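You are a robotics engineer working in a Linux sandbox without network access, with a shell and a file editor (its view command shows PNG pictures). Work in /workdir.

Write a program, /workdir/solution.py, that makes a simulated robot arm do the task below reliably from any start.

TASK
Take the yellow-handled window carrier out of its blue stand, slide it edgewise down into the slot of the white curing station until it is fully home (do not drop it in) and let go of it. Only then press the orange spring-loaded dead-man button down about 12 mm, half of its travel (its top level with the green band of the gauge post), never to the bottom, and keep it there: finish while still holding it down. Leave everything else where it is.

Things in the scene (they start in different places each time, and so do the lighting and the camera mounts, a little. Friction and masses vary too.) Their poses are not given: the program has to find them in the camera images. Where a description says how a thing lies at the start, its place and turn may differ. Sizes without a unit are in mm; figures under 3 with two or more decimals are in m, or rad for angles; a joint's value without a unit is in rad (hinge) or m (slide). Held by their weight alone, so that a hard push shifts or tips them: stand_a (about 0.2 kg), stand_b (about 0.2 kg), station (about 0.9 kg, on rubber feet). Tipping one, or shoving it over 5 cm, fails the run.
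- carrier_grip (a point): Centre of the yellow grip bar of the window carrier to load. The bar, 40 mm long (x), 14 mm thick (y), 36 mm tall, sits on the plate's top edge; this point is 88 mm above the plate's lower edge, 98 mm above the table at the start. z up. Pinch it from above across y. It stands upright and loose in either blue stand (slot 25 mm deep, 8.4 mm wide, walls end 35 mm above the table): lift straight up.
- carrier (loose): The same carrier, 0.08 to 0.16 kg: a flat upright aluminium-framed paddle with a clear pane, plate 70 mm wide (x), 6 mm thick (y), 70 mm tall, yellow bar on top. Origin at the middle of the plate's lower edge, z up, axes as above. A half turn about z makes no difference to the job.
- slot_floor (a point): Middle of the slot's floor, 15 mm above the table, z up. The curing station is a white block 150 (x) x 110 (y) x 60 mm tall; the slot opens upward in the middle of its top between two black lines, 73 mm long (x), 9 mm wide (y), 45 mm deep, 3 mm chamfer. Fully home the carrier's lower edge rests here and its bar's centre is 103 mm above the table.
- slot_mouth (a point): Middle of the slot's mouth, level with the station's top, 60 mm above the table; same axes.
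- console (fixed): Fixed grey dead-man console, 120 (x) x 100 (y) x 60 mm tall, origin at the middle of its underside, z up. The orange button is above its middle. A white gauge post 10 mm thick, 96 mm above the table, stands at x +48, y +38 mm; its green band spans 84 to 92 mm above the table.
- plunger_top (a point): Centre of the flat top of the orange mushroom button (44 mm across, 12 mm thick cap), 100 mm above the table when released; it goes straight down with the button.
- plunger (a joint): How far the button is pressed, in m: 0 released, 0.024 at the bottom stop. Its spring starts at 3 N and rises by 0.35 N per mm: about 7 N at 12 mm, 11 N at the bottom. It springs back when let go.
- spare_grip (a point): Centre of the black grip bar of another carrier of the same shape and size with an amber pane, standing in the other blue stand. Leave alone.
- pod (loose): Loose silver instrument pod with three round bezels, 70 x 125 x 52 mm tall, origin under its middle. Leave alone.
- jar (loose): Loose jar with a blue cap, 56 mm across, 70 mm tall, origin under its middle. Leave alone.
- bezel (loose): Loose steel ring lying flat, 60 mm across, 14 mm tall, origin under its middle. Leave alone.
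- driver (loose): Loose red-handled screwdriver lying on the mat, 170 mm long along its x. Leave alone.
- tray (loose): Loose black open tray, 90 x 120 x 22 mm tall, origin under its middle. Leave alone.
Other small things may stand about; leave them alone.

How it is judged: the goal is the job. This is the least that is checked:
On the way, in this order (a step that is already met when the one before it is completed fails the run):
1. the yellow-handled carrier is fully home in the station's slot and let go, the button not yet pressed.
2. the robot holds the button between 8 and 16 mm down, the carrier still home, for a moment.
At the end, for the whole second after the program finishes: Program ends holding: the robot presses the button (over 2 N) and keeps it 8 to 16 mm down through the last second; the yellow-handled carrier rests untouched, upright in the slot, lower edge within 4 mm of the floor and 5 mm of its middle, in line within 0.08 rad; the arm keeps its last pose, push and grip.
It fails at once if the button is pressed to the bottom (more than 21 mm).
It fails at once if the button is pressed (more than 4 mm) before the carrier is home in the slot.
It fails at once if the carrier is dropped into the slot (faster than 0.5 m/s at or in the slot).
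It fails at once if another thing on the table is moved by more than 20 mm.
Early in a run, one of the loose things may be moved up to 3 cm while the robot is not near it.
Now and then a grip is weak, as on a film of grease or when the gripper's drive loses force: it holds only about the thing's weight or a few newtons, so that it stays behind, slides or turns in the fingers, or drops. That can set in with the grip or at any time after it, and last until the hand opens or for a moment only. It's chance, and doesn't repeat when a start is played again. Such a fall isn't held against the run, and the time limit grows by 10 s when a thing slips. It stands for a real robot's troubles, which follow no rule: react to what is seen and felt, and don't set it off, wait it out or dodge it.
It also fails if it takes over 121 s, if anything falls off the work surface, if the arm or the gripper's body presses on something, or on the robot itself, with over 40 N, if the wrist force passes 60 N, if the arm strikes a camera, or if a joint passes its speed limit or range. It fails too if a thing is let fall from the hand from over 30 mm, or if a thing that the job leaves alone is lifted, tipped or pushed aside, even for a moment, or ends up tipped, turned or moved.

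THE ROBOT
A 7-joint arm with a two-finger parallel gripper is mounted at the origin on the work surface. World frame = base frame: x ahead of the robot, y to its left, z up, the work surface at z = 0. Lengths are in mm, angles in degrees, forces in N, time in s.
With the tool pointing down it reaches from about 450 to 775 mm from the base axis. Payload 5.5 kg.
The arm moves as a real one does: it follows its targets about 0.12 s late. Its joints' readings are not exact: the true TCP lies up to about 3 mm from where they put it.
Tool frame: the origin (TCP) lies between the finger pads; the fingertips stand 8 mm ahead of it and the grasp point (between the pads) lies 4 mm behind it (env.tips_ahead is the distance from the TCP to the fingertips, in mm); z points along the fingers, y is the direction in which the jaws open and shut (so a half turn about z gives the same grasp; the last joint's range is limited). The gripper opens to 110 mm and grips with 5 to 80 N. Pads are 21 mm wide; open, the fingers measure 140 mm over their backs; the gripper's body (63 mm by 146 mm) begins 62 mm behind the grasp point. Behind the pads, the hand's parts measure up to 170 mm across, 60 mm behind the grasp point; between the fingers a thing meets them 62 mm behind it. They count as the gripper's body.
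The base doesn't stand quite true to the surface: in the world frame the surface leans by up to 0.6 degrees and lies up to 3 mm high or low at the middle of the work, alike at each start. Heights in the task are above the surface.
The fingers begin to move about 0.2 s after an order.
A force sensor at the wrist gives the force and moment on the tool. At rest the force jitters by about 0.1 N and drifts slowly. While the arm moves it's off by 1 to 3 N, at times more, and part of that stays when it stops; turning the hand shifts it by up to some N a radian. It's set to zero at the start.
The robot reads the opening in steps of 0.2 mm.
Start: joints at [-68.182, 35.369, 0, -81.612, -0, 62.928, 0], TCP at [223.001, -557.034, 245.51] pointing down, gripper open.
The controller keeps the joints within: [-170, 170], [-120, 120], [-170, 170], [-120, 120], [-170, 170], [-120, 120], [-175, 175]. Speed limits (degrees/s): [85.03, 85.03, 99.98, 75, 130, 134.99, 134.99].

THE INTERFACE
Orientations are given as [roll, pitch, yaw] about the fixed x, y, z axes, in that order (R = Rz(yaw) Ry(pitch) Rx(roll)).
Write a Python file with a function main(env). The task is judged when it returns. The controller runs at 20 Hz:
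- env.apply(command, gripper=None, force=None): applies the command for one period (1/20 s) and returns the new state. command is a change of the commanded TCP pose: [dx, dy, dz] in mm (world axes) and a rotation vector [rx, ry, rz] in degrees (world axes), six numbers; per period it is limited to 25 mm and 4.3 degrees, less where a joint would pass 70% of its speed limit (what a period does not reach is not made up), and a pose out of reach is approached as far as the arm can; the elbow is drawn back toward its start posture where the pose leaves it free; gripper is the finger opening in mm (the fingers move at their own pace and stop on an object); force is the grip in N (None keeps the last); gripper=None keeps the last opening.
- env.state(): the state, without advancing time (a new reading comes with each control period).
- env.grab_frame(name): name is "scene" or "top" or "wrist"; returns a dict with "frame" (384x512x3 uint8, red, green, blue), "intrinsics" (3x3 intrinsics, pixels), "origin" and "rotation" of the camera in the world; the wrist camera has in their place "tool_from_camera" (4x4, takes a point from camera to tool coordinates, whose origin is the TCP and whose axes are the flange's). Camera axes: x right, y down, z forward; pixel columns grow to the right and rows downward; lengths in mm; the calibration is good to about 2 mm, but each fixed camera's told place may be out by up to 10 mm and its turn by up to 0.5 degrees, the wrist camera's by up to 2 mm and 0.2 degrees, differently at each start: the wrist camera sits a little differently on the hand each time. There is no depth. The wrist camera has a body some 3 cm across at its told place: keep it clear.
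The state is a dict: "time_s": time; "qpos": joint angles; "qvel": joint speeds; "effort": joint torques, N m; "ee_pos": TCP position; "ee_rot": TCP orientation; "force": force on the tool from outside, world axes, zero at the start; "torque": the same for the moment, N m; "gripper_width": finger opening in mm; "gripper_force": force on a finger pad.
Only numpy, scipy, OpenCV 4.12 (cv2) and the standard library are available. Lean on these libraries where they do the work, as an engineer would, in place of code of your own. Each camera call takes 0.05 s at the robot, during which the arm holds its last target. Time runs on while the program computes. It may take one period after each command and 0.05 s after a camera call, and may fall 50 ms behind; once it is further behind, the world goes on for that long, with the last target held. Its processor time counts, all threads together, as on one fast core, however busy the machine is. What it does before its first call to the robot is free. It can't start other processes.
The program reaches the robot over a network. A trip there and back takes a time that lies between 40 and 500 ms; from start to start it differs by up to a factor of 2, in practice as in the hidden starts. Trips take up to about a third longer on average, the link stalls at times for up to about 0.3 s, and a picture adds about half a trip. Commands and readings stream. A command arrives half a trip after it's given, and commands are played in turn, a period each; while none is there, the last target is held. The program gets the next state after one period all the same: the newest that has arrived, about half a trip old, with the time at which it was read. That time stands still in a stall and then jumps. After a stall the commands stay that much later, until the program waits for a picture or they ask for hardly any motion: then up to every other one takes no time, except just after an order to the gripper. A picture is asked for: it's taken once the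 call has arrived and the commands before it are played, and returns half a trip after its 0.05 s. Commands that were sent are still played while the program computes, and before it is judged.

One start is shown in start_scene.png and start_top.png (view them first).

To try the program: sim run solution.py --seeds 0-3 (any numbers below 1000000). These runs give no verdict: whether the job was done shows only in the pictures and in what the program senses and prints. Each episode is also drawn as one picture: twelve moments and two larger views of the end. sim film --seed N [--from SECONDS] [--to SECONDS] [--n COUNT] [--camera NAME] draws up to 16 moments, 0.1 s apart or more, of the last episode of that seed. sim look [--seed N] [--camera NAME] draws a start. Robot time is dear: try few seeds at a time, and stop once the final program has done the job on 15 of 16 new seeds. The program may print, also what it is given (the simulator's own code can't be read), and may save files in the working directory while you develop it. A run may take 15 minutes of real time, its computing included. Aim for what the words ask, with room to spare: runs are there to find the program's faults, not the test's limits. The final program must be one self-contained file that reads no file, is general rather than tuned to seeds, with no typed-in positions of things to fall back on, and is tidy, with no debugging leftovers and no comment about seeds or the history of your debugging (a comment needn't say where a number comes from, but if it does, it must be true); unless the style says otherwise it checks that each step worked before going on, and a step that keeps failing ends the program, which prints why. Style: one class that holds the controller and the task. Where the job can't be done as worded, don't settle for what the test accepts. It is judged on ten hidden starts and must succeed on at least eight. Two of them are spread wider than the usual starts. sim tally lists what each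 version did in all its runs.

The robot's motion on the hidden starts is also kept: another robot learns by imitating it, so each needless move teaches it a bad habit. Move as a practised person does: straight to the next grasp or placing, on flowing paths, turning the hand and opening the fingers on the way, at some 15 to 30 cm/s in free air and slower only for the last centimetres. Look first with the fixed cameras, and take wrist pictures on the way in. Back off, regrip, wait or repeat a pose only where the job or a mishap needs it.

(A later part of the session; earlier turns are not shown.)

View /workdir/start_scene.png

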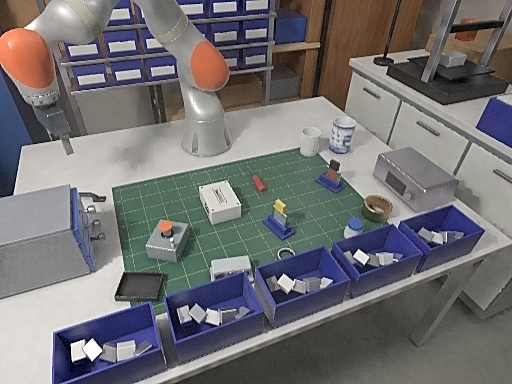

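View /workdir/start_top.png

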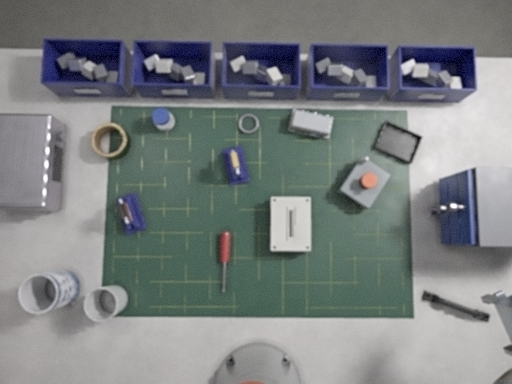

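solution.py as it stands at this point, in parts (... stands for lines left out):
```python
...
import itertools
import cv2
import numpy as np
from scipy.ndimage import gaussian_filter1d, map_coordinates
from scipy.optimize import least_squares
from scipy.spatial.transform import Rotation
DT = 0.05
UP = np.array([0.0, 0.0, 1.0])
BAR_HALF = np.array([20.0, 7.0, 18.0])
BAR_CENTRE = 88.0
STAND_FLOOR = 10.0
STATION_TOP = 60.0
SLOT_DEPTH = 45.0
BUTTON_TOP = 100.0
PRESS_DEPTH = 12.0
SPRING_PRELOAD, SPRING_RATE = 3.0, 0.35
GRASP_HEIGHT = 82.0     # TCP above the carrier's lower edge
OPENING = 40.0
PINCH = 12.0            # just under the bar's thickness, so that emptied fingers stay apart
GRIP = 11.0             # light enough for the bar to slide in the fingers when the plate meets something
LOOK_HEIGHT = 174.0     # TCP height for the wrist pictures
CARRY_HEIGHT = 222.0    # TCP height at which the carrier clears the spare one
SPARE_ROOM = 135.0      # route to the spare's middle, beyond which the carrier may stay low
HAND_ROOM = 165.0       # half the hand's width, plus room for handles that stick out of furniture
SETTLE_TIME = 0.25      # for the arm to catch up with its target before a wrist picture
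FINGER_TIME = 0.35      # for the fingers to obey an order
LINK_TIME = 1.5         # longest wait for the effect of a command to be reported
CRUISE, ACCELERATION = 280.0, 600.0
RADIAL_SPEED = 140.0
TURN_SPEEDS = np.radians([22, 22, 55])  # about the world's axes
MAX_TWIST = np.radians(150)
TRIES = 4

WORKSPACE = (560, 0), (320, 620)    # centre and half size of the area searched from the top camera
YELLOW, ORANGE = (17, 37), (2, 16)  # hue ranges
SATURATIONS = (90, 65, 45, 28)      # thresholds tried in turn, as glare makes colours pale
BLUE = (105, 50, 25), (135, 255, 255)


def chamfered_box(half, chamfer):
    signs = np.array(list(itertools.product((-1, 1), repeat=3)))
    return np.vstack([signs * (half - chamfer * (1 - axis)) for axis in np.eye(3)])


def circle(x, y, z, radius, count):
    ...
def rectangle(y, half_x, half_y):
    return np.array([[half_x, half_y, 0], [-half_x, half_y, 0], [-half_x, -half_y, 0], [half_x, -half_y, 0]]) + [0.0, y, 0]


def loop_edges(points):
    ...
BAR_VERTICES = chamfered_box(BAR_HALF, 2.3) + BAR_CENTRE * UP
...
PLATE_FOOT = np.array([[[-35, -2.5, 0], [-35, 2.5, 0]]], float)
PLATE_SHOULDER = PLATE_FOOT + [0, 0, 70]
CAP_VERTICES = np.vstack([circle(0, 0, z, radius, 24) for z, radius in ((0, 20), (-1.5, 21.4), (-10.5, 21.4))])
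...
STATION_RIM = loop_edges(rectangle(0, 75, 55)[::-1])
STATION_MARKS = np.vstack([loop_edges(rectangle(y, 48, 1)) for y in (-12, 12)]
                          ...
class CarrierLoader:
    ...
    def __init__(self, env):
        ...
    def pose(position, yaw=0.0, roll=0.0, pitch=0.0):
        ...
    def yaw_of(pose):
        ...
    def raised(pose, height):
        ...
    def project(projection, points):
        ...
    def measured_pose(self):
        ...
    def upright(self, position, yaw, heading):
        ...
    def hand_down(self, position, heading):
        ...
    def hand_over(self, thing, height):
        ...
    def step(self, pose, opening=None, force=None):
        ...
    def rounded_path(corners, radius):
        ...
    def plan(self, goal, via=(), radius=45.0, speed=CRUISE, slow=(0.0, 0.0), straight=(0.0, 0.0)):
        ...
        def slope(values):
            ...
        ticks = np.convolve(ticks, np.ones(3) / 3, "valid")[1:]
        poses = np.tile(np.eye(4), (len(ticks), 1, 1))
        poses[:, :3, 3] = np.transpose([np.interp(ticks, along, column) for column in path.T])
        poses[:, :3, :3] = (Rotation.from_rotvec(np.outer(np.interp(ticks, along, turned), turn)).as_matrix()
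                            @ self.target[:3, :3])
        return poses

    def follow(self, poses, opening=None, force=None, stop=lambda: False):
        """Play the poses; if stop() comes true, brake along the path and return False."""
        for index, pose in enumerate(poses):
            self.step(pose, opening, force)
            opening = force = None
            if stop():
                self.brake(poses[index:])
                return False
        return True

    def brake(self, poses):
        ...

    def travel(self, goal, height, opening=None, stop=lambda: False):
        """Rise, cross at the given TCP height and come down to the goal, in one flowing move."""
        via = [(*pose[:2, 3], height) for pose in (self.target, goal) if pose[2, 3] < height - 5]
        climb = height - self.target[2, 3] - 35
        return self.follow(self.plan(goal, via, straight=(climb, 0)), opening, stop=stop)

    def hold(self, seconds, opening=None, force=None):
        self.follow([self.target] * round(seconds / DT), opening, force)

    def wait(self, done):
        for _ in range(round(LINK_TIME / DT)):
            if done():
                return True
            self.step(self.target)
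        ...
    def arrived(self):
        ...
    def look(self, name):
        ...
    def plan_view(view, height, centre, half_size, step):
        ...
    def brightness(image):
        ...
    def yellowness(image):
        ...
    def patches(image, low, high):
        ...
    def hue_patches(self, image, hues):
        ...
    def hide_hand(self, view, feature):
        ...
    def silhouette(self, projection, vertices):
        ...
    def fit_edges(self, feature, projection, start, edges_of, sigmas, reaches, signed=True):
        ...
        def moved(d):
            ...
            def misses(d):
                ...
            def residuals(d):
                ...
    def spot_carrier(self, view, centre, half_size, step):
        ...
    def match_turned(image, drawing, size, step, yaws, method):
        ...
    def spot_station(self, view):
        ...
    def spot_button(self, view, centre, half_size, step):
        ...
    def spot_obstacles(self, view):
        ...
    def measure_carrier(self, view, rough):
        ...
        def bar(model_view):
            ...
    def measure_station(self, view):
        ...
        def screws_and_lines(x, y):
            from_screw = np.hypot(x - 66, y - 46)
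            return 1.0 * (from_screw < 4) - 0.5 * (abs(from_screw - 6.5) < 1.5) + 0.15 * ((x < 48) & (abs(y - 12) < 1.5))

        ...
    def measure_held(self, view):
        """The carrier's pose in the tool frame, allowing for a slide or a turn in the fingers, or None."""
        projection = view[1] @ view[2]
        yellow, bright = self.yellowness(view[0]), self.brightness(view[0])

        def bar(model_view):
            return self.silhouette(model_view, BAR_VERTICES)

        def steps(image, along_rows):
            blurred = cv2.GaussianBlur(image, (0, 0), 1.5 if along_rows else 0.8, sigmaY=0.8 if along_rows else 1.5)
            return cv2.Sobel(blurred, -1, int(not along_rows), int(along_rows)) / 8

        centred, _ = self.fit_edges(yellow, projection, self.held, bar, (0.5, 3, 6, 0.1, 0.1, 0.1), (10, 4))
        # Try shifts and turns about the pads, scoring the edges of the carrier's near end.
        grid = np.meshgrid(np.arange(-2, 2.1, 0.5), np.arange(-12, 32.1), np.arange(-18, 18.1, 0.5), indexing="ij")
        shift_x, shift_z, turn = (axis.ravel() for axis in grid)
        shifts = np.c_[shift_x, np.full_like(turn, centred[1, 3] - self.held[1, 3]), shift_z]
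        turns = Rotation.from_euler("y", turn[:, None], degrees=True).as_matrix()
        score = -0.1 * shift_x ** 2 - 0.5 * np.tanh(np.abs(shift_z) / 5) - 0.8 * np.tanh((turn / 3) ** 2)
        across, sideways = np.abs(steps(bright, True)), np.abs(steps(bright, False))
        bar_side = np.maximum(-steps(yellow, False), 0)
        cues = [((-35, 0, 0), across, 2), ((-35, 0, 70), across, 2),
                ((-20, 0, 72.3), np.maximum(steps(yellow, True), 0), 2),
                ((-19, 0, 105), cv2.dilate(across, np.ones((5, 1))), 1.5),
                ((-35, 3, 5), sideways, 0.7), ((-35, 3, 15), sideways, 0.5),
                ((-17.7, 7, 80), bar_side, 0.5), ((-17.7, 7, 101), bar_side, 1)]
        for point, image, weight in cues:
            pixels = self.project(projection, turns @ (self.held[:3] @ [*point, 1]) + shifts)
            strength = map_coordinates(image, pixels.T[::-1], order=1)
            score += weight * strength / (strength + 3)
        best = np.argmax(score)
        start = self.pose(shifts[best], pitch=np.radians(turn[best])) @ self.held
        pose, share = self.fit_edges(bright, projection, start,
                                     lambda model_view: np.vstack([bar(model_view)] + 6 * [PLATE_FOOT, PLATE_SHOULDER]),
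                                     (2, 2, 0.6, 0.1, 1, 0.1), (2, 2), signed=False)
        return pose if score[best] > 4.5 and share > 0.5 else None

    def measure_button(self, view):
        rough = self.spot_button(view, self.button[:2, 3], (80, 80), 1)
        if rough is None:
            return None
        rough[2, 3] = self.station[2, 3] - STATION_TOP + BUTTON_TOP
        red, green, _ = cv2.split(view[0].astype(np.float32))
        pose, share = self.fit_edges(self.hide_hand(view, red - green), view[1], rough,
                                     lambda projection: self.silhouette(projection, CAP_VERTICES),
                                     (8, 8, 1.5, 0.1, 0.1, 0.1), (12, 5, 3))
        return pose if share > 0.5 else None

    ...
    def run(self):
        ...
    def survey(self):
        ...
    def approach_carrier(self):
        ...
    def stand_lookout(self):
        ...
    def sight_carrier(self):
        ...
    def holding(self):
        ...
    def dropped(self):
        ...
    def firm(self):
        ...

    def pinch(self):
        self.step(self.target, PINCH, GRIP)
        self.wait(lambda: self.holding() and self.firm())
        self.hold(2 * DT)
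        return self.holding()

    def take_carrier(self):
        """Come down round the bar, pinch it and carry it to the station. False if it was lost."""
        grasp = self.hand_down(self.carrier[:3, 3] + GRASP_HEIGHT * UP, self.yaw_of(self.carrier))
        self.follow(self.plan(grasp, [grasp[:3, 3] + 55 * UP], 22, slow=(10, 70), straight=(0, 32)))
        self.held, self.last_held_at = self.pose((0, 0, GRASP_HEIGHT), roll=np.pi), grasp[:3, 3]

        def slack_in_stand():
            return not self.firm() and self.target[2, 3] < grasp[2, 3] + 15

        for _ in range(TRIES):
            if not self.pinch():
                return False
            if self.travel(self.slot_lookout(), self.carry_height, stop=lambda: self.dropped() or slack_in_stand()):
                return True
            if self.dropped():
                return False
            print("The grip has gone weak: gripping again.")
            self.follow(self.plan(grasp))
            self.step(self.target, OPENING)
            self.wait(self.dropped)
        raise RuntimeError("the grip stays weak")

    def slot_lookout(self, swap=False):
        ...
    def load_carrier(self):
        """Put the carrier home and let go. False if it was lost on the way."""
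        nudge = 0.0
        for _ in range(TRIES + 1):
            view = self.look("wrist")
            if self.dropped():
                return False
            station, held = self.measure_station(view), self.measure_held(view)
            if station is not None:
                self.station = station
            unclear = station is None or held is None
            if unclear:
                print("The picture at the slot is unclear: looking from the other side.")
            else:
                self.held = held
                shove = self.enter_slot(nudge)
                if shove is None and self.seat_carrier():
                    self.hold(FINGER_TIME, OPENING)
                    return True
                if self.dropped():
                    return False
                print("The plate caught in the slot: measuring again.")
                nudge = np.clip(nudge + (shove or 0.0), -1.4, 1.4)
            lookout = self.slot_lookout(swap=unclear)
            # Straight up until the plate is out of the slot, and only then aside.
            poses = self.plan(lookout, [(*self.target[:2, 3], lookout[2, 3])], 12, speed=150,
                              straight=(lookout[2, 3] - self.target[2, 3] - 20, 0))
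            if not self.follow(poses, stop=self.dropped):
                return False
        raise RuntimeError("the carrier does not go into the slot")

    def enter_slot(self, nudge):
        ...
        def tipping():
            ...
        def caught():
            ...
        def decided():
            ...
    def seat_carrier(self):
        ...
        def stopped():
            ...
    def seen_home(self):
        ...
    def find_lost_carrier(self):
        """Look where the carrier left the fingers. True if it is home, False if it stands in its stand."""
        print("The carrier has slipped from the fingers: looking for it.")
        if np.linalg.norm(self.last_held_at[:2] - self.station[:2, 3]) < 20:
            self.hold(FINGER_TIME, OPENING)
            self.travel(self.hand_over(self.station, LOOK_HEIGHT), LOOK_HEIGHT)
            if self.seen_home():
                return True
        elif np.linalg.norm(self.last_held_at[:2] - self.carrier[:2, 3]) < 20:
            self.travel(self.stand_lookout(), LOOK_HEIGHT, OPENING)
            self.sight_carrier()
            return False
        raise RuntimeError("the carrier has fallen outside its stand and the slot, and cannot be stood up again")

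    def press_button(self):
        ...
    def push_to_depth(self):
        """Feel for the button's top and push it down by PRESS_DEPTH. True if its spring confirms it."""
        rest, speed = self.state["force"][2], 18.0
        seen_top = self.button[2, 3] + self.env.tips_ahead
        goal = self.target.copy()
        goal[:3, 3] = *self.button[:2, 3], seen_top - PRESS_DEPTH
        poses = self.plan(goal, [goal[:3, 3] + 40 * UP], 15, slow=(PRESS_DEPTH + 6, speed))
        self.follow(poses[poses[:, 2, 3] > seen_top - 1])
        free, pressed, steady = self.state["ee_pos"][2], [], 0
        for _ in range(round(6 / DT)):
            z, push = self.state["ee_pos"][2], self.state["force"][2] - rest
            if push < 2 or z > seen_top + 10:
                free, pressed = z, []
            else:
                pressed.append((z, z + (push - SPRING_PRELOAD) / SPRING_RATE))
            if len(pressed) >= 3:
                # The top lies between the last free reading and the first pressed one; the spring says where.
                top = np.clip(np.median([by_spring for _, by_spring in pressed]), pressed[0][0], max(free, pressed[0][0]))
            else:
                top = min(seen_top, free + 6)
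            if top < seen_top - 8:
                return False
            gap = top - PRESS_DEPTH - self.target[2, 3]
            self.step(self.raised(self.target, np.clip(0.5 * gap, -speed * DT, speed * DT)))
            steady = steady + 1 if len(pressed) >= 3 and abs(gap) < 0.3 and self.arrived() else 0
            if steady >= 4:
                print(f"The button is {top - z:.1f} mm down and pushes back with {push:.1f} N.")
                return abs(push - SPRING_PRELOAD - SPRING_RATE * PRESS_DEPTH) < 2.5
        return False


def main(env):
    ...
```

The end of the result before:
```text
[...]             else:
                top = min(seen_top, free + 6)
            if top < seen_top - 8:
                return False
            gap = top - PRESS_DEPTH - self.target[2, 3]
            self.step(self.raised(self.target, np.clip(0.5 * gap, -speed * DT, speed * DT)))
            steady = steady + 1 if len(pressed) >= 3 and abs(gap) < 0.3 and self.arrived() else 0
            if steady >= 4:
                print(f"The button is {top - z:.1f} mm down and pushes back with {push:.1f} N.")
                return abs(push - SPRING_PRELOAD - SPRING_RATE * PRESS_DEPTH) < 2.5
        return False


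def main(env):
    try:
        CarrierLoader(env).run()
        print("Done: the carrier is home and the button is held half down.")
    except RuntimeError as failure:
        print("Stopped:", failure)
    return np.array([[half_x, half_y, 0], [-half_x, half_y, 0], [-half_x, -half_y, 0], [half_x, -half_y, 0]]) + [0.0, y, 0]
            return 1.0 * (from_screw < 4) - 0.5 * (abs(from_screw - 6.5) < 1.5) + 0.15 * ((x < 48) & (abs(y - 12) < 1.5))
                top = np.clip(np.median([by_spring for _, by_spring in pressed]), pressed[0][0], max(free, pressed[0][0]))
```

```bash
cd /workdir; python3 - <<'E'
s=open('solution.py').read()
def rep(a,b):
    global s
    assert a in s,a
    s=s.replace(a,b)
rep('''    return np.array([[half_x, half_y, 0], [-half_x, half_y, 0], [-half_x, -half_y, 0], [half_x, -half_y, 0]]) + [0.0, y, 0]
''','''    return np.array([(i * half_x, y + j * half_y, 0.0) for i, j in ((1, 1), (-1, 1), (-1, -1), (1, -1))])
''')
rep('''            return 1.0 * (from_screw < 4) - 0.5 * (abs(from_screw - 6.5) < 1.5) + 0.15 * ((x < 48) & (abs(y - 12) < 1.5))
''','''            on_line = (x < 48) & (abs(y - 12) < 1.5)
            return 1.0 * (from_screw < 4) - 0.5 * (abs(from_screw - 6.5) < 1.5) + 0.15 * on_line
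''')
rep('''                top = np.clip(np.median([by_spring for _, by_spring in pressed]), pressed[0][0], max(free, pressed[0][0]))
''','''                heights, by_spring = np.transpose(pressed)
                top = np.clip(np.median(by_spring), heights[0], max(free, heights[0]))
''')
rep("def follow(self, poses, opening=None, force=None, stop","def follow(self, poses, opening=None, stop")
rep('''            self.step(pose, opening, force)
            opening = force = None
''','''            self.step(pose, opening if index == 0 else None)
''')
rep('''    def hold(self, seconds, opening=None, force=None):
        self.follow([self.target] * round(seconds / DT), opening, force)
''','''    def hold(self, seconds):
        self.follow([self.target] * round(seconds / DT))
''')
rep("FINGER_TIME = 0.35      # for the fingers to obey an order\n","")
rep("self.hold(FINGER_TIME, OPENING)","self.let_go()")
rep('''            self.step(self.target, OPENING)
            self.wait(self.dropped)
''','''            self.let_go()
''')
rep('''    def take_carrier(''','''    def let_go(self):
        self.step(self.target, OPENING)
        if not self.wait(lambda: self.state["gripper_width"] > 2 * BAR_HALF[1] + 1):
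            raise RuntimeError("the fingers do not open")

    def take_carrier(''')
rep('''        cues = [((-35, 0, 0), across, 2), ((-35, 0, 70), across, 2),
                ((-20, 0, 72.3), np.maximum(steps(yellow, True), 0), 2),
                ((-19, 0, 105), cv2.dilate(across, np.ones((5, 1))), 1.5),
                ((-35, 3, 5), sideways, 0.7), ((-35, 3, 15), sideways, 0.5),
                ((-17.7, 7, 80), bar_side, 0.5), ((-17.7, 7, 101), bar_side, 1)]
''','''        cues = [((-35, 0, 0), across, 2), ((-35, 0, 70), across, 2),                # plate's foot and shoulder
                ((-35, 3, 5), sideways, 0.7), ((-35, 3, 15), sideways, 0.5),        # plate's side
                ((-20, 0, 72.3), np.maximum(steps(yellow, True), 0), 2),            # bar's lower edge
                ((-19, 0, 105), cv2.dilate(across, np.ones((5, 1))), 1.5),          # bar's upper edge
                ((-17.7, 7, 80), bar_side, 0.5), ((-17.7, 7, 101), bar_side, 1)]    # bar's side
''')
rep('''    def measure_button(self, view):
''','''    def measure_button(self, view):
        """Exact pose of the button under the hand, or None."""
''')
rep("searched from the top camera","searched from the fixed cameras")
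rep("MAX_TWIST = np.radians(150)\n","MAX_TWIST = np.radians(150)             # of the last joint\n")
rep("RADIAL_SPEED = 140.0\n","RADIAL_SPEED = 140.0                    # keeps the elbow within its speed limit\n")
rep("YELLOW, ORANGE = (17, 37), (2, 16)  # hue ranges","YELLOW, ORANGE = (17, 37), (2, 16)  # hue ranges")
rep("BLUE = (105, 50, 25), (135, 255, 255)\n","BLUE = (105, 50, 25), (135, 255, 255)   # HSV range\n")
open('solution.py','w').write(s)
E
awk 'length>120' solution.py; python3 -m pyflakes solution.py 2>&1 | head -3; sim run solution.py --seeds 300-307
```

```text
seed 300: ran (23.82 s, 0.21 s of it while the program computed)
  peaks (forces smoothed over 0.04 s; joint_speed as a share of its limit): {'wrist_N': 20.54, 'joint_speed': 0.47}
  printed:
    The button is 11.7 mm down and pushes back with 6.8 N.
    Done: the carrier is home and the button is held half down.
seed 301: ran (24.43 s, 0.18 s of it while the program computed)
  peaks (forces smoothed over 0.04 s; joint_speed as a share of its limit): {'wrist_N': 21.94, 'joint_speed': 0.31}
  printed:
    The button is 12.2 mm down and pushes back with 7.2 N.
    Done: the carrier is home and the button is held half down.
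seed 302: ran (21.58 s, 0.17 s of it while the program computed)
  peaks (forces smoothed over 0.04 s; joint_speed as a share of its limit): {'wrist_N': 21.88, 'joint_speed': 0.32}
  printed:
    The button is 11.7 mm down and pushes back with 7.0 N.
    Done: the carrier is home and the button is held half down.
seed 303: ran (23.23 s, 0.2 s of it while the program computed)
  peaks (forces smoothed over 0.04 s; joint_speed as a share of its limit): {'wrist_N': 22.69, 'joint_speed': 0.43}
  printed:
    The button is 11.7 mm down and pushes back with 6.8 N.
    Done: the carrier is home and the button is held half down.
seed 304: ran (23.76 s, 0.17 s of it while the program computed)
  peaks (forces smoothed over 0.04 s; joint_speed as a share of its limit): {'wrist_N': 21.19, 'joint_speed': 0.37}
  printed:
    The button is 11.8 mm down and pushes back with 7.2 N.
    Done: the carrier is home and the button is held half down.
seed 305: ran (22.31 s, 0.12 s of it while the program computed)
  peaks (forces smoothed over 0.04 s; joint_speed as a share of its limit): {'wrist_N': 22.35, 'joint_speed': 0.32}
  printed:
    The button is 11.7 mm down and pushes back with 6.6 N.
    Done: the carrier is home and the button is held half down.
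seed 306: ran (20.14 s, 0.1 s of it while the program computed)
  peaks (forces smoothed over 0.04 s; joint_speed as a share of its limit): {'wrist_N': 15.13, 'joint_speed': 0.31}
  printed:
    The button is 11.8 mm down and pushes back with 6.7 N.
    Done: the carrier is home and the button is held half down.
seed 307: ran (21.22 s, 0.17 s of it while the program computed)
  peaks (forces smoothed over 0.04 s; joint_speed as a share of its limit): {'wrist_N': 20.54, 'joint_speed': 0.36}
  printed:
    The button is 11.8 mm down and pushes back with 7.0 N.
    Done: the carrier is home and the button is held half down.
seed 300 drawn, picture: /workdir/pics/film_48_300.png
seed 301 drawn, picture: /workdir/pics/film_48_301.png
seed 302 drawn, picture: /workdir/pics/film_48_302.png
seed 303 drawn, picture: /workdir/pics/film_48_303.png
seed 304 drawn, picture: /workdir/pics/film_48_304.png
seed 305 drawn, picture: /workdir/pics/film_48_305.png
seed 306 drawn, picture: /workdir/pics/film_48_306.png
seed 307 drawn, picture: /workdir/pics/film_48_307.png
8 run
```

```bash
cd /workdir; sim run solution.py --seeds 308-315 | grep -v drawn; python3 -c "
import cv2,numpy as np,glob
ims=[]
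for s in range(300,316):
    im=cv2.imread(glob.glob(f'pics/film_*_{s}.png')[0]); e=np.hstack([im[775:1075,150:500],im[765:1065,680:1200]]); cv2.putText(e,str(s),(5,25),0,.8,(0,255,255),2); ims.append(e)
for k in (0,1): cv2.imwrite(f'm{k}.png',np.vstack([np.hstack(ims[i:i+2]) for i in range(8*k,8*k+8,2)]))
"; sim tally | tail -4
```

View /workdir/m0.png

View /workdir/m1.png

```text
seed 308: ran (21.29 s, 0.16 s of it while the program computed)
  peaks (forces smoothed over 0.04 s; joint_speed as a share of its limit): {'wrist_N': 20.24, 'joint_speed': 0.36}
  printed:
    The button is 11.7 mm down and pushes back with 6.8 N.
    Done: the carrier is home and the button is held half down.
seed 309: ran (24.37 s, 0.17 s of it while the program computed)
  peaks (forces smoothed over 0.04 s; joint_speed as a share of its limit): {'wrist_N': 22.73, 'joint_speed': 0.3}
  printed:
    The button is 12.1 mm down and pushes back with 6.8 N.
    Done: the carrier is home and the button is held half down.
seed 310: ran (21.82 s, 0.18 s of it while the program computed)
  peaks (forces smoothed over 0.04 s; joint_speed as a share of its limit): {'wrist_N': 21.79, 'joint_speed': 0.38}
  printed:
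    The button is 11.7 mm down and pushes back with 6.9 N.
    Done: the carrier is home and the button is held half down.
seed 311: ran (23.64 s, 0.17 s of it while the program computed)
  peaks (forces smoothed over 0.04 s; joint_speed as a share of its limit): {'wrist_N': 21.8, 'joint_speed': 0.54}
  printed:
    The button is 11.7 mm down and pushes back with 6.7 N.
    Done: the carrier is home and the button is held half down.
seed 312: ran (22.22 s, 0.17 s of it while the program computed)
  peaks (forces smoothed over 0.04 s; joint_speed as a share of its limit): {'wrist_N': 23.48, 'joint_speed': 0.37}
  printed:
    The button is 11.8 mm down and pushes back with 6.8 N.
    Done: the carrier is home and the button is held half down.
seed 313: ran (20.95 s, 0.11 s of it while the program computed)
  peaks (forces smoothed over 0.04 s; joint_speed as a share of its limit): {'wrist_N': 21.04, 'joint_speed': 0.43}
  printed:
    The button is 11.6 mm down and pushes back with 7.1 N.
    Done: the carrier is home and the button is held half down.
seed 314: ran (32.57 s, 0.09 s of it while the program computed)
  peaks (forces smoothed over 0.04 s; joint_speed as a share of its limit): {'wrist_N': 22.97, 'joint_speed': 0.35}
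  printed:
    The carrier has slipped from the fingers: looking for it.
    The button is 11.7 mm down and pushes back with 6.8 N.
    Done: the carrier is home and the button is held half down.
seed 315: ran (23.52 s, 0.16 s of it while the program computed)
  peaks (forces smoothed over 0.04 s; joint_speed as a share of its limit): {'wrist_N': 23.12, 'joint_speed': 0.46}
  printed:
    The button is 11.9 mm down and pushes back with 6.8 N.
    Done: the carrier is home and the button is held half down.
8 run
version 9, dev.py: 1 runs, on seeds 25; peak wrist force 22 N, highest fall 0 mm, largest shift of a thing to be left alone 3 mm
version 10, dev.py: 1 runs, on seeds 26; peak wrist force 56 N, highest fall 19 mm, largest shift of a thing to be left alone 7 mm
version 11, dev.py: 1 runs, on seeds 27; peak wrist force 24 N, highest fall 0 mm, largest shift of a thing to be left alone 0 mm
version 12, solution.py as it stands: 16 runs, on seeds 300-315; peak wrist force 24 N, highest fall 0 mm, largest shift of a thing to be left alone 4 mm
```

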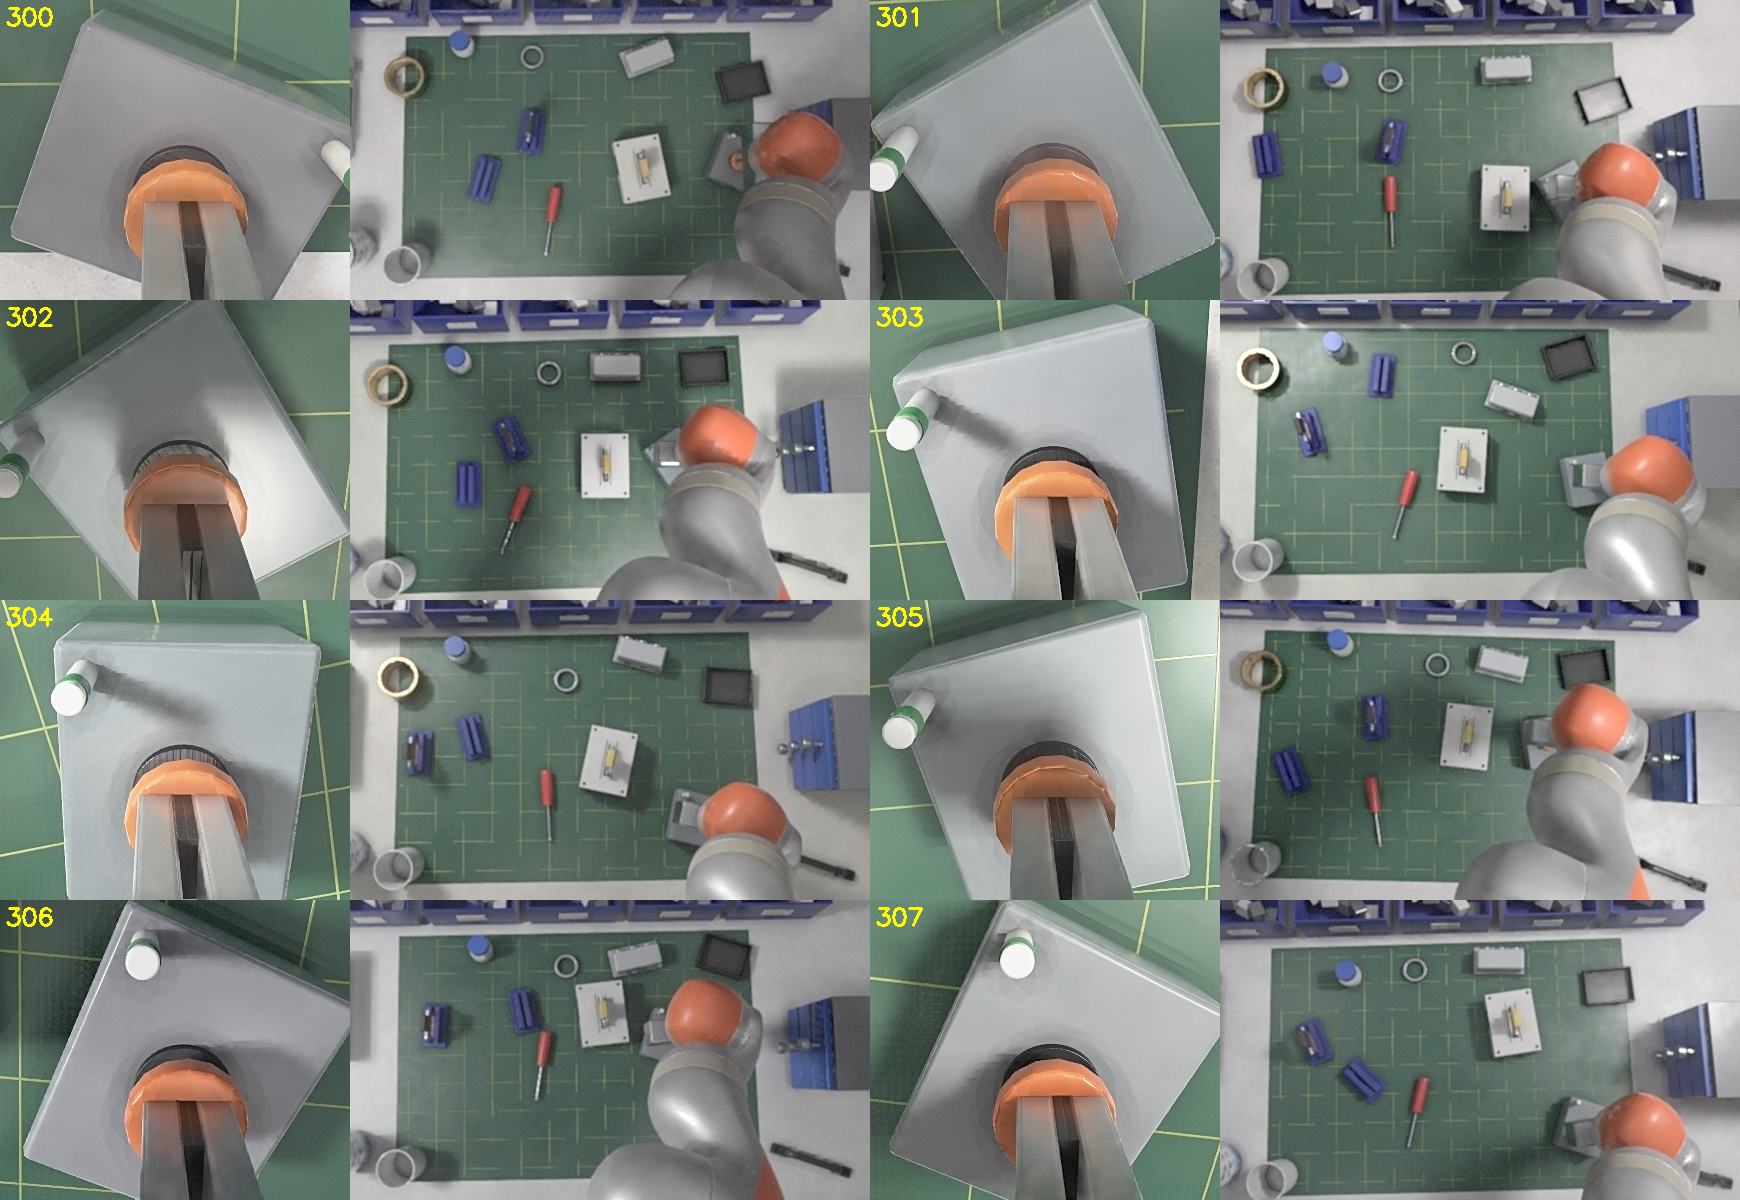

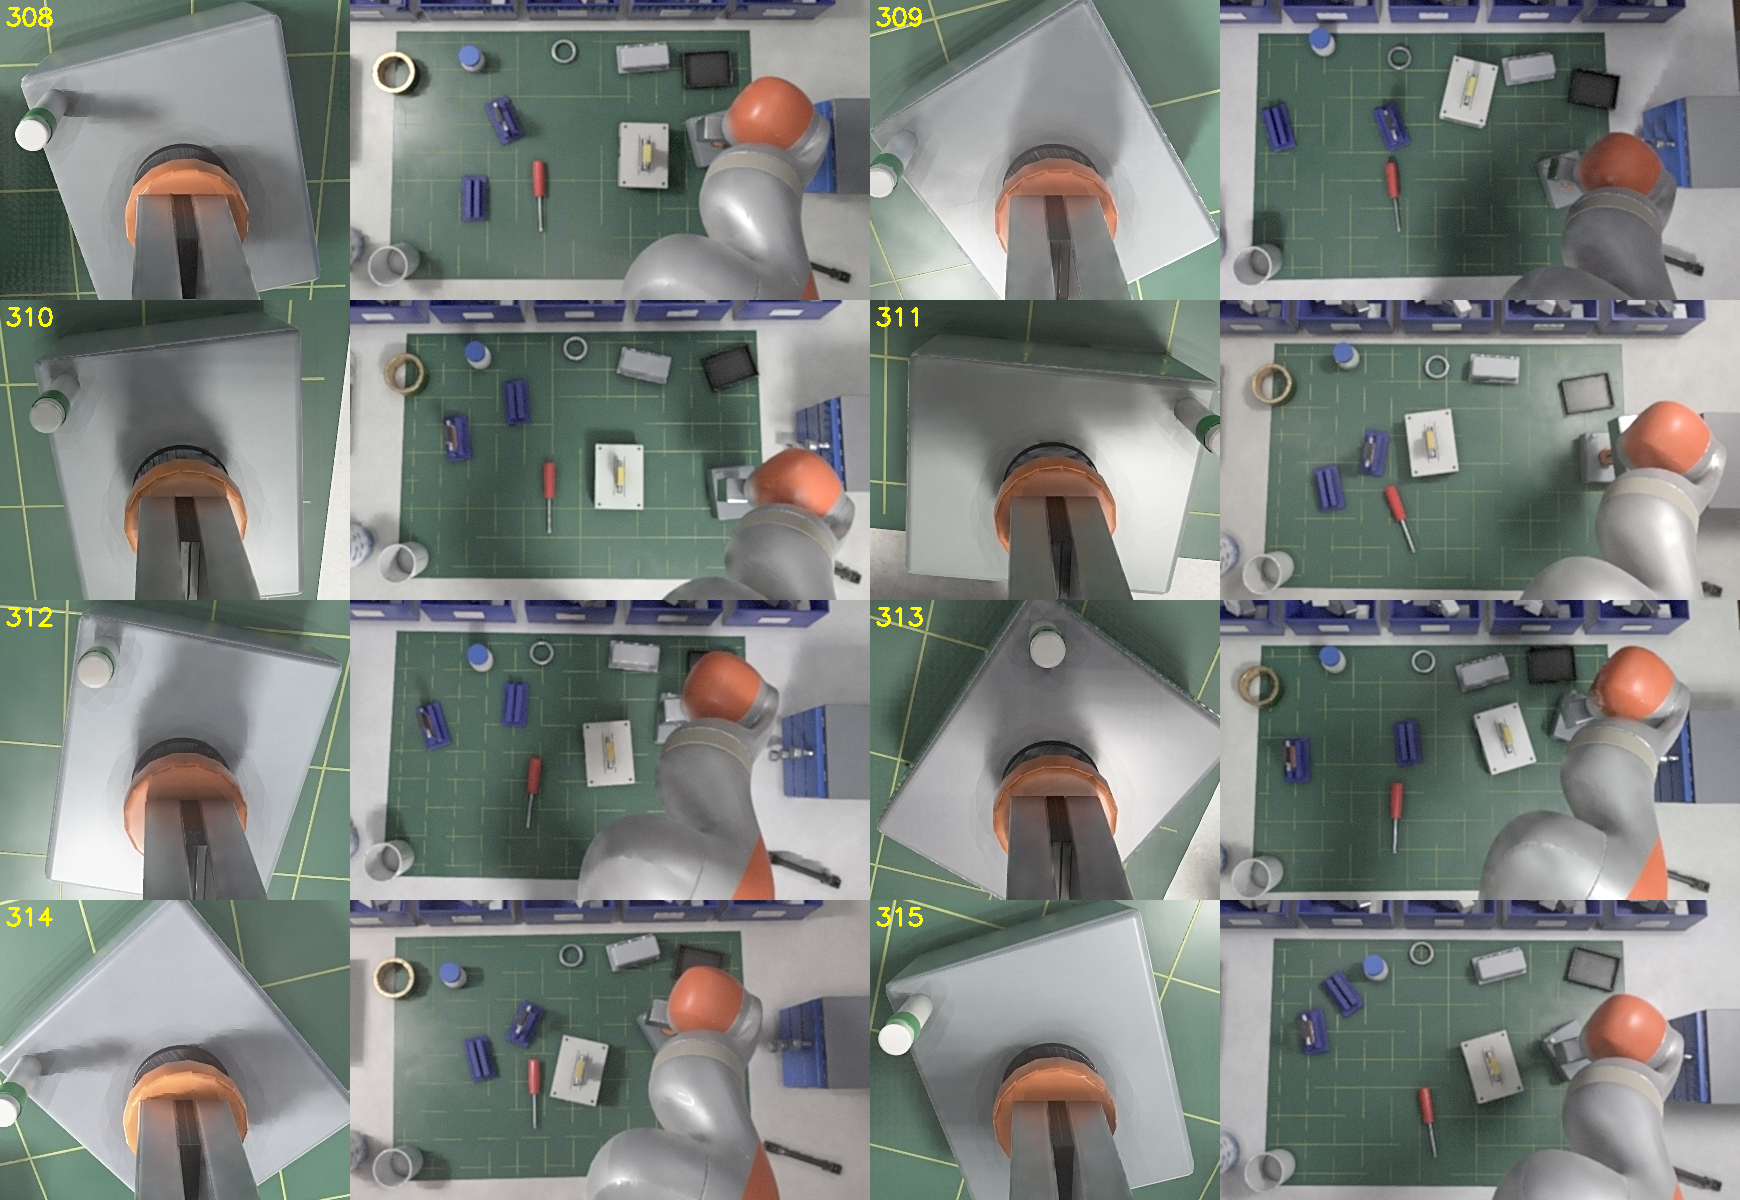

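```bash
cd /workdir; sim tally; python3 - <<'E'
import cv2,numpy as np,glob,subprocess,re
rows=[]
for s in range(300,316):
    o=subprocess.run(f'sim look --seed {s} --camera top',shell=True,capture_output=True,text=True).stdout
    a=cv2.imread(o.split()[-1]); im=cv2.imread(glob.glob(f'pics/film_*_{s}.png')[0]); b=cv2.resize(im[675:1125,600:1200],(512,384),interpolation=cv2.INTER_AREA)
    g=[cv2.cvtColor(x,cv2.COLOR_BGR2GRAY) for x in (a,b)]
    d=np.dstack([g[0],g[0],g[1]])[90:320,70:400]; d=cv2.resize(d,None,fx=1.5,fy=1.5,interpolation=cv2.INTER_CUBIC); cv2.putText(d,str(s),(5,25),0,.8,(0,255,255),2); rows.append(d)
cv2.imwrite('m.png',np.vstack([np.hstack(rows[i:i+4]) for i in range(0,16,4)]))
E
```

View /workdir/m.png

```text
version 1, probe.py: 1 runs, on seeds 0; peak wrist force 0 N, highest fall 0 mm, largest shift of a thing to be left alone 0 mm
version 2, probe.py: 2 runs, on seeds 1-2; peak wrist force 4 N, highest fall 0 mm, largest shift of a thing to be left alone 0 mm
version 3, dev.py: 2 runs, on seeds 1-2; peak wrist force 35 N, highest fall 0 mm, largest shift of a thing to be left alone 4 mm
version 4, dev.py: 3 runs, on seeds 1-3; peak wrist force 16 N, highest fall 0 mm, largest shift of a thing to be left alone 3 mm
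version 5, dev.py: 8 runs, on seeds 108,115,117,121,129,133-134,136; peak wrist force 48 N, highest fall 0 mm, largest shift of a thing to be left alone 5 mm
version 6, dev.py: 12 runs, on seeds 10-16,108,115,117,121,129; peak wrist force 13 N, highest fall 0 mm, largest shift of a thing to be left alone 5 mm
version 7, dev.py: 8 runs, on seeds 17-24; peak wrist force 25 N, highest fall 0 mm, largest shift of a thing to be left alone 5 mm
version 8, dev.py: 1 runs, on seeds 19; peak wrist force 22 N, highest fall 0 mm, largest shift of a thing to be left alone 2 mm
version 9, dev.py: 1 runs, on seeds 25; peak wrist force 22 N, highest fall 0 mm, largest shift of a thing to be left alone 3 mm
version 10, dev.py: 1 runs, on seeds 26; peak wrist force 56 N, highest fall 19 mm, largest shift of a thing to be left alone 7 mm
version 11, dev.py: 1 runs, on seeds 27; peak wrist force 24 N, highest fall 0 mm, largest shift of a thing to be left alone 0 mm
version 12, solution.py as it stands: 16 runs, on seeds 300-315; peak wrist force 24 N, highest fall 0 mm, largest shift of a thing to be left alone 4 mm
```

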